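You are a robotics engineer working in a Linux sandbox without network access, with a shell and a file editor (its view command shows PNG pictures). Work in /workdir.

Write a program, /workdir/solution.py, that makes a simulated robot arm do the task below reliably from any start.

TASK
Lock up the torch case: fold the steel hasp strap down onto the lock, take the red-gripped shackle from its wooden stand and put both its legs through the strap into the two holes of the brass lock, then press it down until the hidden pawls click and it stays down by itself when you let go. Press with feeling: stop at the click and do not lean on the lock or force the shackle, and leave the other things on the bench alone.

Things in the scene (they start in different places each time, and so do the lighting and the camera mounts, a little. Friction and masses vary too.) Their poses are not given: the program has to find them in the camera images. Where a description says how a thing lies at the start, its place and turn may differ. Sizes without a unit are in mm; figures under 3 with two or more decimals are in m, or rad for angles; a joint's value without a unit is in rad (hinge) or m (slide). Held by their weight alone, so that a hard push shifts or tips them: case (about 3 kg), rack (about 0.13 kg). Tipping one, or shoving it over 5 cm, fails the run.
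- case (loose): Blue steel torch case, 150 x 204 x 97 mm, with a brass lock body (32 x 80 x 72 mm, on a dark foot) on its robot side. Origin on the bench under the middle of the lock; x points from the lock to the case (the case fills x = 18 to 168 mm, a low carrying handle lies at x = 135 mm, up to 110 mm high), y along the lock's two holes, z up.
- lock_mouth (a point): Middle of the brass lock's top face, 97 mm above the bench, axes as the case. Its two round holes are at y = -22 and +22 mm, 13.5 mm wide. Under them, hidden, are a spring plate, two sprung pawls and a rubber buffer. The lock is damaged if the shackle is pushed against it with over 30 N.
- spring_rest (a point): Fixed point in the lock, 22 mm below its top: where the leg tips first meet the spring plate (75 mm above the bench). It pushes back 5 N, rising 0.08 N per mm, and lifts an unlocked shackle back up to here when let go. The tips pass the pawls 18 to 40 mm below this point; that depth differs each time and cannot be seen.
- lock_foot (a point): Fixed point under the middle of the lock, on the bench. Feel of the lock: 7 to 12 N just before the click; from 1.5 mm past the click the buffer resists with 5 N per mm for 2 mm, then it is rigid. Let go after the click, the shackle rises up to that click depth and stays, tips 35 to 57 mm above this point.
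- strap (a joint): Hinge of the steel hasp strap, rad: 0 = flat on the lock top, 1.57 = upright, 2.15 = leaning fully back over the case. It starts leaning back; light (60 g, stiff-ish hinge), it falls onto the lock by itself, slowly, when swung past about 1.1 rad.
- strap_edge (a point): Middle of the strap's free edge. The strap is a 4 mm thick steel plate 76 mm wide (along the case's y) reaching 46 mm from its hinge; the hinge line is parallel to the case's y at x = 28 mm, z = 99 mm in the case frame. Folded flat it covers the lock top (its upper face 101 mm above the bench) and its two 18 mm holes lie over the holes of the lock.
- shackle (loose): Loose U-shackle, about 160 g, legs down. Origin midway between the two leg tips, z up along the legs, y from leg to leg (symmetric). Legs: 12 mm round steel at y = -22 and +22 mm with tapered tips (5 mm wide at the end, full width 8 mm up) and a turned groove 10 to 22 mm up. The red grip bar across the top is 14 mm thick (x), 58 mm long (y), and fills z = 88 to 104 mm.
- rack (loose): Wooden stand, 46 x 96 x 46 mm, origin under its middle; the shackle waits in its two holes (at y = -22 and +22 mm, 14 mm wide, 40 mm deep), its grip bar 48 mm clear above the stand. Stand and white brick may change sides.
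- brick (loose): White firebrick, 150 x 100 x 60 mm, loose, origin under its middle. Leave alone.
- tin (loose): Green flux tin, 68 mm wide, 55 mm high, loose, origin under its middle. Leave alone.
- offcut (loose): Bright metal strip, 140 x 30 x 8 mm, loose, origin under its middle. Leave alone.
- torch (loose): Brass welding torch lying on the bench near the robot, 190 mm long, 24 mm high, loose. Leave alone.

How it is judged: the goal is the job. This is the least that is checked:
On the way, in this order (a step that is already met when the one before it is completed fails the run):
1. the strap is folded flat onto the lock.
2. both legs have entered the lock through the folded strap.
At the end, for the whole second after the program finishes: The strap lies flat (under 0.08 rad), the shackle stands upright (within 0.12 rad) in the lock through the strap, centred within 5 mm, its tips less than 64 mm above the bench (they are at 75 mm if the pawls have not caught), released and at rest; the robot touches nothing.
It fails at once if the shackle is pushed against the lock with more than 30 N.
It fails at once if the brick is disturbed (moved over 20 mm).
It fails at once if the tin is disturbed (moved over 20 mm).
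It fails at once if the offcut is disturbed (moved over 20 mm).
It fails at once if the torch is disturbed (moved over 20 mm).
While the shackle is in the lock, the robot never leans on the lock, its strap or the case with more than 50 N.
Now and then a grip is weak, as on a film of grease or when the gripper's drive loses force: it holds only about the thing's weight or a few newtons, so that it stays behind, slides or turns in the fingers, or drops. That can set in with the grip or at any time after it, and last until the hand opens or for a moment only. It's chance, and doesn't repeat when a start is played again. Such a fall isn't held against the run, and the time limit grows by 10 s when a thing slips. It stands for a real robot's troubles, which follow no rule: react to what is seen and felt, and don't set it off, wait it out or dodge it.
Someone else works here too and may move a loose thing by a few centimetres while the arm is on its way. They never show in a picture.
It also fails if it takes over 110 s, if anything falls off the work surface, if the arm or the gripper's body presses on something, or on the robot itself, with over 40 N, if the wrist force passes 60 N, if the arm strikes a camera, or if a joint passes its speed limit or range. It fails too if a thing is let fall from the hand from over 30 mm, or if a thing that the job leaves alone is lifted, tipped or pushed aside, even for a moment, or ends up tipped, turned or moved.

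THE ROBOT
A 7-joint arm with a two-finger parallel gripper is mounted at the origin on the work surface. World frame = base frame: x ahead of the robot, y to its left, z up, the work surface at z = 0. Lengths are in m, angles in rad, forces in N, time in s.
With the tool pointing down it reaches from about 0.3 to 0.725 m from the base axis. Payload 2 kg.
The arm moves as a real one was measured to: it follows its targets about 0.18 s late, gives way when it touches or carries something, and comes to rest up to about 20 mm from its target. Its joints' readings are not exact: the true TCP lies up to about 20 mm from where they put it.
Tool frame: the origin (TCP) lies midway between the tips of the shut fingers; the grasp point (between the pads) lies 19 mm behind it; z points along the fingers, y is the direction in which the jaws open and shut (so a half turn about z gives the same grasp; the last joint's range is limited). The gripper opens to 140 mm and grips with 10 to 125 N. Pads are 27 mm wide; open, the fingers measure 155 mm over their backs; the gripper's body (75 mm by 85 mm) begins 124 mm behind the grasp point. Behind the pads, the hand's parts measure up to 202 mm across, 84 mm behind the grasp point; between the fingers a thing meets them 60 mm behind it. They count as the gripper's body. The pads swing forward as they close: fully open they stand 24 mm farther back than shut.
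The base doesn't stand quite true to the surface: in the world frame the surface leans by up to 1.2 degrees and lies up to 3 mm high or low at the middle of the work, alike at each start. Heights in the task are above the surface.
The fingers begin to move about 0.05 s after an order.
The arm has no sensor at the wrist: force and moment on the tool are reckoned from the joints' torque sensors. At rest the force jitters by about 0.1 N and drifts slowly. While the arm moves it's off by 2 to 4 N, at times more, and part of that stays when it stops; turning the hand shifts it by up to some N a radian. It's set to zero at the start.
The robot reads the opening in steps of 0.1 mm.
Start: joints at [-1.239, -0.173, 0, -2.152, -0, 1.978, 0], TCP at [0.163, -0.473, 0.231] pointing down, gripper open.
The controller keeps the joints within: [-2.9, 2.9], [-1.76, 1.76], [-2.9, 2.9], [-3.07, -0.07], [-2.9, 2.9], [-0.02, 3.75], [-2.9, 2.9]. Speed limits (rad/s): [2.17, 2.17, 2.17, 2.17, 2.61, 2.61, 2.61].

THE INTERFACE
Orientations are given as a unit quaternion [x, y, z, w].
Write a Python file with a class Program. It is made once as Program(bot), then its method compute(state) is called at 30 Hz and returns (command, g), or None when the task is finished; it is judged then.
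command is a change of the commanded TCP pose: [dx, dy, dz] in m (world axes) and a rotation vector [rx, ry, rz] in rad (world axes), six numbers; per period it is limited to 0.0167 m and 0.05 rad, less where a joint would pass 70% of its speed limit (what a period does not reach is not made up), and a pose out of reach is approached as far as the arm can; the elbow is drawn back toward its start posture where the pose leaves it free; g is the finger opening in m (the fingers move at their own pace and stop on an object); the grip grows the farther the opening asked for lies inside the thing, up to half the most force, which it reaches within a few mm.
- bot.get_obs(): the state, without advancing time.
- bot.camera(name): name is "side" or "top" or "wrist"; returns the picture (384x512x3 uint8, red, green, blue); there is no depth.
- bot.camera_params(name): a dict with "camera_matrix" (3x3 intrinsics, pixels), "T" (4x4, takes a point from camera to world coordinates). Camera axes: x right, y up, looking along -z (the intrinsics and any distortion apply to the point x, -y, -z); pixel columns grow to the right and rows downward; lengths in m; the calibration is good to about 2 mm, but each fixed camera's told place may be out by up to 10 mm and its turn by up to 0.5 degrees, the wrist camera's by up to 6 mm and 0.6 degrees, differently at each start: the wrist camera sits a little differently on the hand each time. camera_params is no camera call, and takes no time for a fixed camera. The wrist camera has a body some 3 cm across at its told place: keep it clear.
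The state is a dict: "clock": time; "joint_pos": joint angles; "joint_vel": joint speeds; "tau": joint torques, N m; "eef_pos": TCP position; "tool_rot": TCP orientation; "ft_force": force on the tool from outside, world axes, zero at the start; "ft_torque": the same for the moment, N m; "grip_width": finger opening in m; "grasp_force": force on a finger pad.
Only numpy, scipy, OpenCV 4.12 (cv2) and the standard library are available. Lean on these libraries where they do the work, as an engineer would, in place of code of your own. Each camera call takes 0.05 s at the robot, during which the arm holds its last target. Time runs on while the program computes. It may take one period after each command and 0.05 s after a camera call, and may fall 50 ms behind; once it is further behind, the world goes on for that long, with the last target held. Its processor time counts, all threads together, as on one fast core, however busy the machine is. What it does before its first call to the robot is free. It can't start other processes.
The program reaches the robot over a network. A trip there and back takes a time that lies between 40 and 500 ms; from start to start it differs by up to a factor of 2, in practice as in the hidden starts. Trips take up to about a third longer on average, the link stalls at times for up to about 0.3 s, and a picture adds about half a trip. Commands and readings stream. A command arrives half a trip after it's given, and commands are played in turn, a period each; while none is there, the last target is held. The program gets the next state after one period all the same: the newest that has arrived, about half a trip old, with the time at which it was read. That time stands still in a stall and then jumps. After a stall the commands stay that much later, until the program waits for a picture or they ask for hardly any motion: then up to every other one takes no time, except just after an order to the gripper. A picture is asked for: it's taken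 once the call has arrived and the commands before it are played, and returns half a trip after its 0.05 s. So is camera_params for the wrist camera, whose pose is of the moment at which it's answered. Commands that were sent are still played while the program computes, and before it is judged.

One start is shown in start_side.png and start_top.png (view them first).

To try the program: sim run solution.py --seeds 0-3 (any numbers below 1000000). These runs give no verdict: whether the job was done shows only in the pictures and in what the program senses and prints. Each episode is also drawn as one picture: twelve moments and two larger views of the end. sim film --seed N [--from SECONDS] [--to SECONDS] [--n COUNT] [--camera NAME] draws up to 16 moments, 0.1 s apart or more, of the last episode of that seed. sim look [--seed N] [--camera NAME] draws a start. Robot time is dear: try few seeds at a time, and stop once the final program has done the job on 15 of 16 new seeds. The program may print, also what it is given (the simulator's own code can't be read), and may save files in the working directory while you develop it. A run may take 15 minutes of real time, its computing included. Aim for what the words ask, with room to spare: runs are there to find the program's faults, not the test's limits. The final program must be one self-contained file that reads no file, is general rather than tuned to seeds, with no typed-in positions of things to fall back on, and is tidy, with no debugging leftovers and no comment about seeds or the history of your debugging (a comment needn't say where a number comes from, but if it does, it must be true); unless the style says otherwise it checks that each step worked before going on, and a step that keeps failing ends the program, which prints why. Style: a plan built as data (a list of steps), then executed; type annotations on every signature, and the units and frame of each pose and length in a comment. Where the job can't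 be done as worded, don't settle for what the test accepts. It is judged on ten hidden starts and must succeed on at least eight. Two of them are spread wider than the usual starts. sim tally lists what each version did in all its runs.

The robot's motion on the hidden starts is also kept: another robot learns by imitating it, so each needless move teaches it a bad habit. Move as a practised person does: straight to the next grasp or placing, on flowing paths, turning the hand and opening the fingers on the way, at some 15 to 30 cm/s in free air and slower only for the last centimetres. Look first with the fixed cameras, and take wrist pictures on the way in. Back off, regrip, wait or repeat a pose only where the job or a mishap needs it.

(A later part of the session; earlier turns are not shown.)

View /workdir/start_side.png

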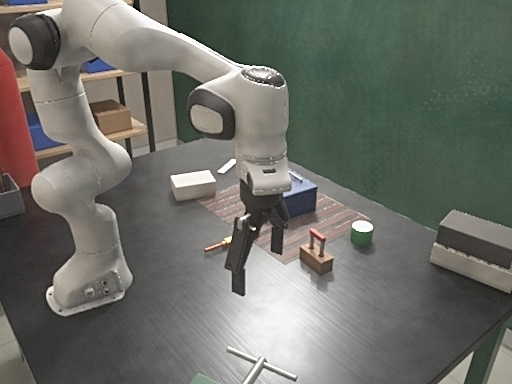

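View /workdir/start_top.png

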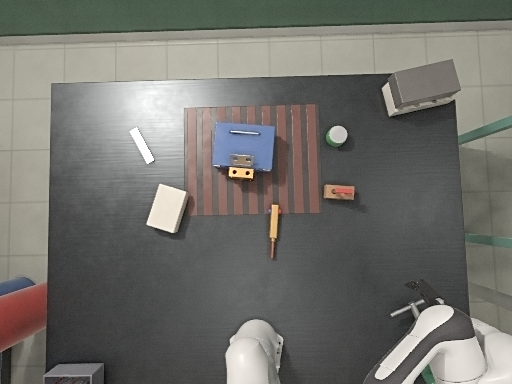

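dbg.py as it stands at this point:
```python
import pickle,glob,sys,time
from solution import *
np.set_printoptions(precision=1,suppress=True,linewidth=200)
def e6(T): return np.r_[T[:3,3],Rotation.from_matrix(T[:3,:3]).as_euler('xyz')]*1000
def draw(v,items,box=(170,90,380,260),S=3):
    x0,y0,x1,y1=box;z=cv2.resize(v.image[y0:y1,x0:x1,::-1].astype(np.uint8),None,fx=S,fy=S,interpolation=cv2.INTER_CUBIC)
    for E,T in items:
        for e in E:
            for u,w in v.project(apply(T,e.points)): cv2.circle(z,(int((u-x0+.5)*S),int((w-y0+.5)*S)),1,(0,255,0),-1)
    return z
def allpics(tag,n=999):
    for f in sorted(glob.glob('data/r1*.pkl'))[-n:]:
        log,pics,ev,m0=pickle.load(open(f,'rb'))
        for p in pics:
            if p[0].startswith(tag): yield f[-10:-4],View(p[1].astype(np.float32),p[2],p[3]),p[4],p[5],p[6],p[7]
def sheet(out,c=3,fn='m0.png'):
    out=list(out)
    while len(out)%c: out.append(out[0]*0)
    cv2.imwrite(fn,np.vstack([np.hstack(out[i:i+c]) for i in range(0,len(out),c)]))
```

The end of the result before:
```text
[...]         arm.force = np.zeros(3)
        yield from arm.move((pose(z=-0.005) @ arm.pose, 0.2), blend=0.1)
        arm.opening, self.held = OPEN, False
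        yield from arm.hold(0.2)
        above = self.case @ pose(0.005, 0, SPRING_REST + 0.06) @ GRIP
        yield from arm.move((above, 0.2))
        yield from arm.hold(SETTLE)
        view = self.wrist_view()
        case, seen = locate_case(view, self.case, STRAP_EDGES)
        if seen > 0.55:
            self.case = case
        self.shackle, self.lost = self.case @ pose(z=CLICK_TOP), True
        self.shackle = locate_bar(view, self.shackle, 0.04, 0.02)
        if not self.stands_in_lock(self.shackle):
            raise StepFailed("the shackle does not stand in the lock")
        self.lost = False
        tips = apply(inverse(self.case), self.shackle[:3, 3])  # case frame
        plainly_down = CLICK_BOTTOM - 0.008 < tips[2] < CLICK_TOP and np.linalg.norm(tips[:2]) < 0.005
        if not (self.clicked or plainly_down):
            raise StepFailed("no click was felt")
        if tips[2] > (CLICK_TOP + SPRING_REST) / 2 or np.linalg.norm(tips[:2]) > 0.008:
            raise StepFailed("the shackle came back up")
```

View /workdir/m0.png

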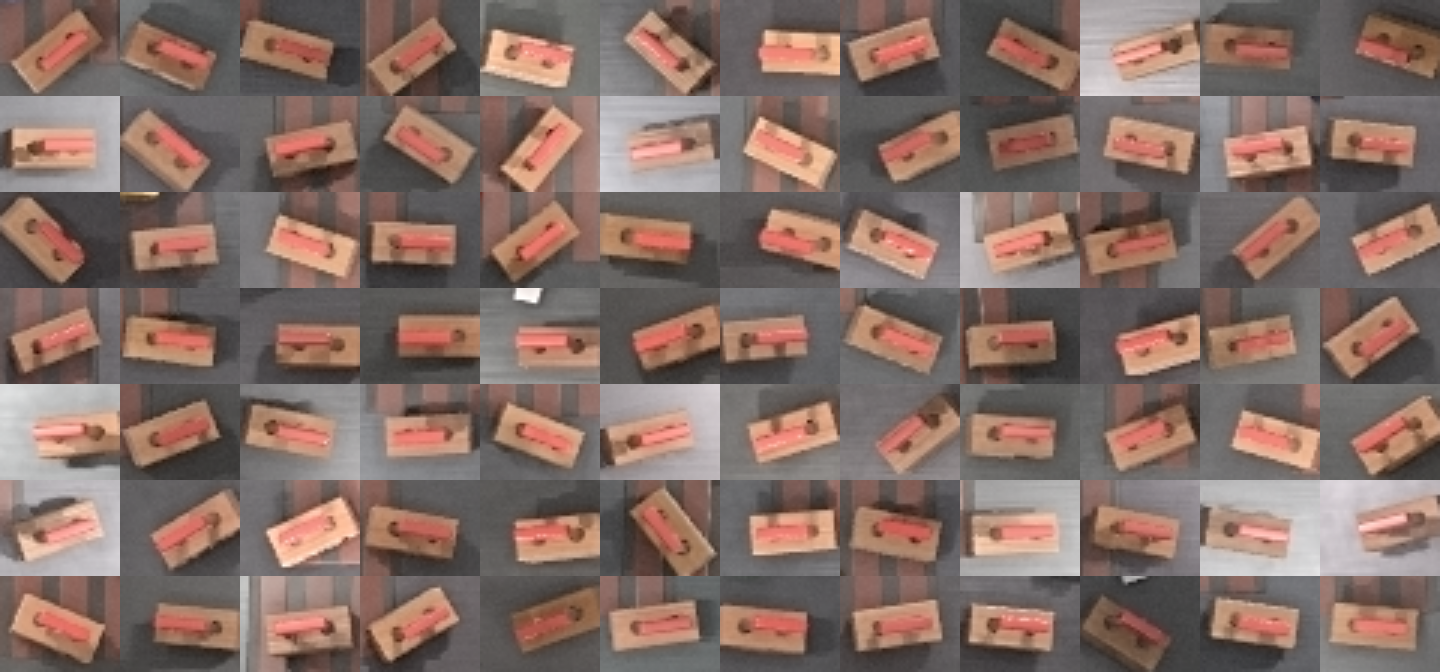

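```bash
cd /workdir; cat > t17.py <<'E'
from dbg import *
d=pickle.load(open('data/ex0.pkl','rb'))[1][0][3]
def mk(p,k,fl):
    def f(rgb):
        r,g,b=np.moveaxis(rgb,-1,0);return np.maximum((r-g-k*abs(g-b))/((r+g+b+30)/450)**p/450-fl,0)
    return f
V=[View(cv2.imread(f'tops/t{s}.png')[...,::-1].astype(np.float32).copy(),d['camera_matrix'],d['T']) for s in range(84)]
ws=pose(x=.55);yaws=np.arange(-1.5,1.6,.1);np.set_printoptions(precision=3)
for a in ((1,1.5,0),(0,1.5,0),(0,1,0),(0,1.5,.04),(-.5,1.5,0),(-.5,1.5,.04)):
    R=[]
    for v0 in V:
        v=View(v0.image.copy(),v0.matrix,v0.camera)
        bar,red=find_rectangle(v,mk(*a),ws@pose(z=.11),BAR_SIZE,.5,yaws[::2],.005);u=v.project(bar[:3,3]).astype(int)
        v.image[u[1]-14:u[1]+14,u[0]-14:u[0]+14]=100;r2=find_rectangle(v,mk(*a),ws@pose(z=.11),BAR_SIZE,.5,yaws[::2],.005)[1];R.append([red,r2,red/r2])
    R=np.array(R);print(a,R[:,0].min(),R[:,1].max(),np.sort(R[:,2])[:5])
B=[find_rectangle(v,blueness,ws@pose(z=.097),LID_SIZE,.35,yaws,.007) for v in V];o=np.argsort([b[1] for b in B])[:6];print([(int(i),round(B[i][1],2)) for i in o])
sheet([draw(V[i],[(LID_EDGES,B[i][0]@inverse(LID))],(150,70,350,230),3) for i in o])
E
python3 t17.py
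```

View /workdir/m0.png

```text
(1, 1.5, 0) 0.044187430292367935 0.06362390518188477 [1.09  1.253 1.546 1.582 1.61 ]
(0, 1.5, 0) 0.05549705773591995 0.037026308476924896 [2.186 2.194 2.269 2.429 2.532]
(0, 1, 0) 0.05440344288945198 0.0416024774312973 [1.93  1.996 2.01  2.176 2.329]
(0, 1.5, 0.04) 0.04496626555919647 0.024005118757486343 [3.408 3.512 3.55  3.588 3.978]
(-0.5, 1.5, 0) 0.06541696190834045 0.0364801362156868 [2.366 2.807 2.843 2.875 2.942]
(-0.5, 1.5, 0.04) 0.04569728672504425 0.02508273720741272 [3.872 4.135 4.49  4.741 4.99 ]
[(41, 0.32), (75, 0.36), (71, 0.39), (7, 0.42), (15, 0.43), (60, 0.45)]
```

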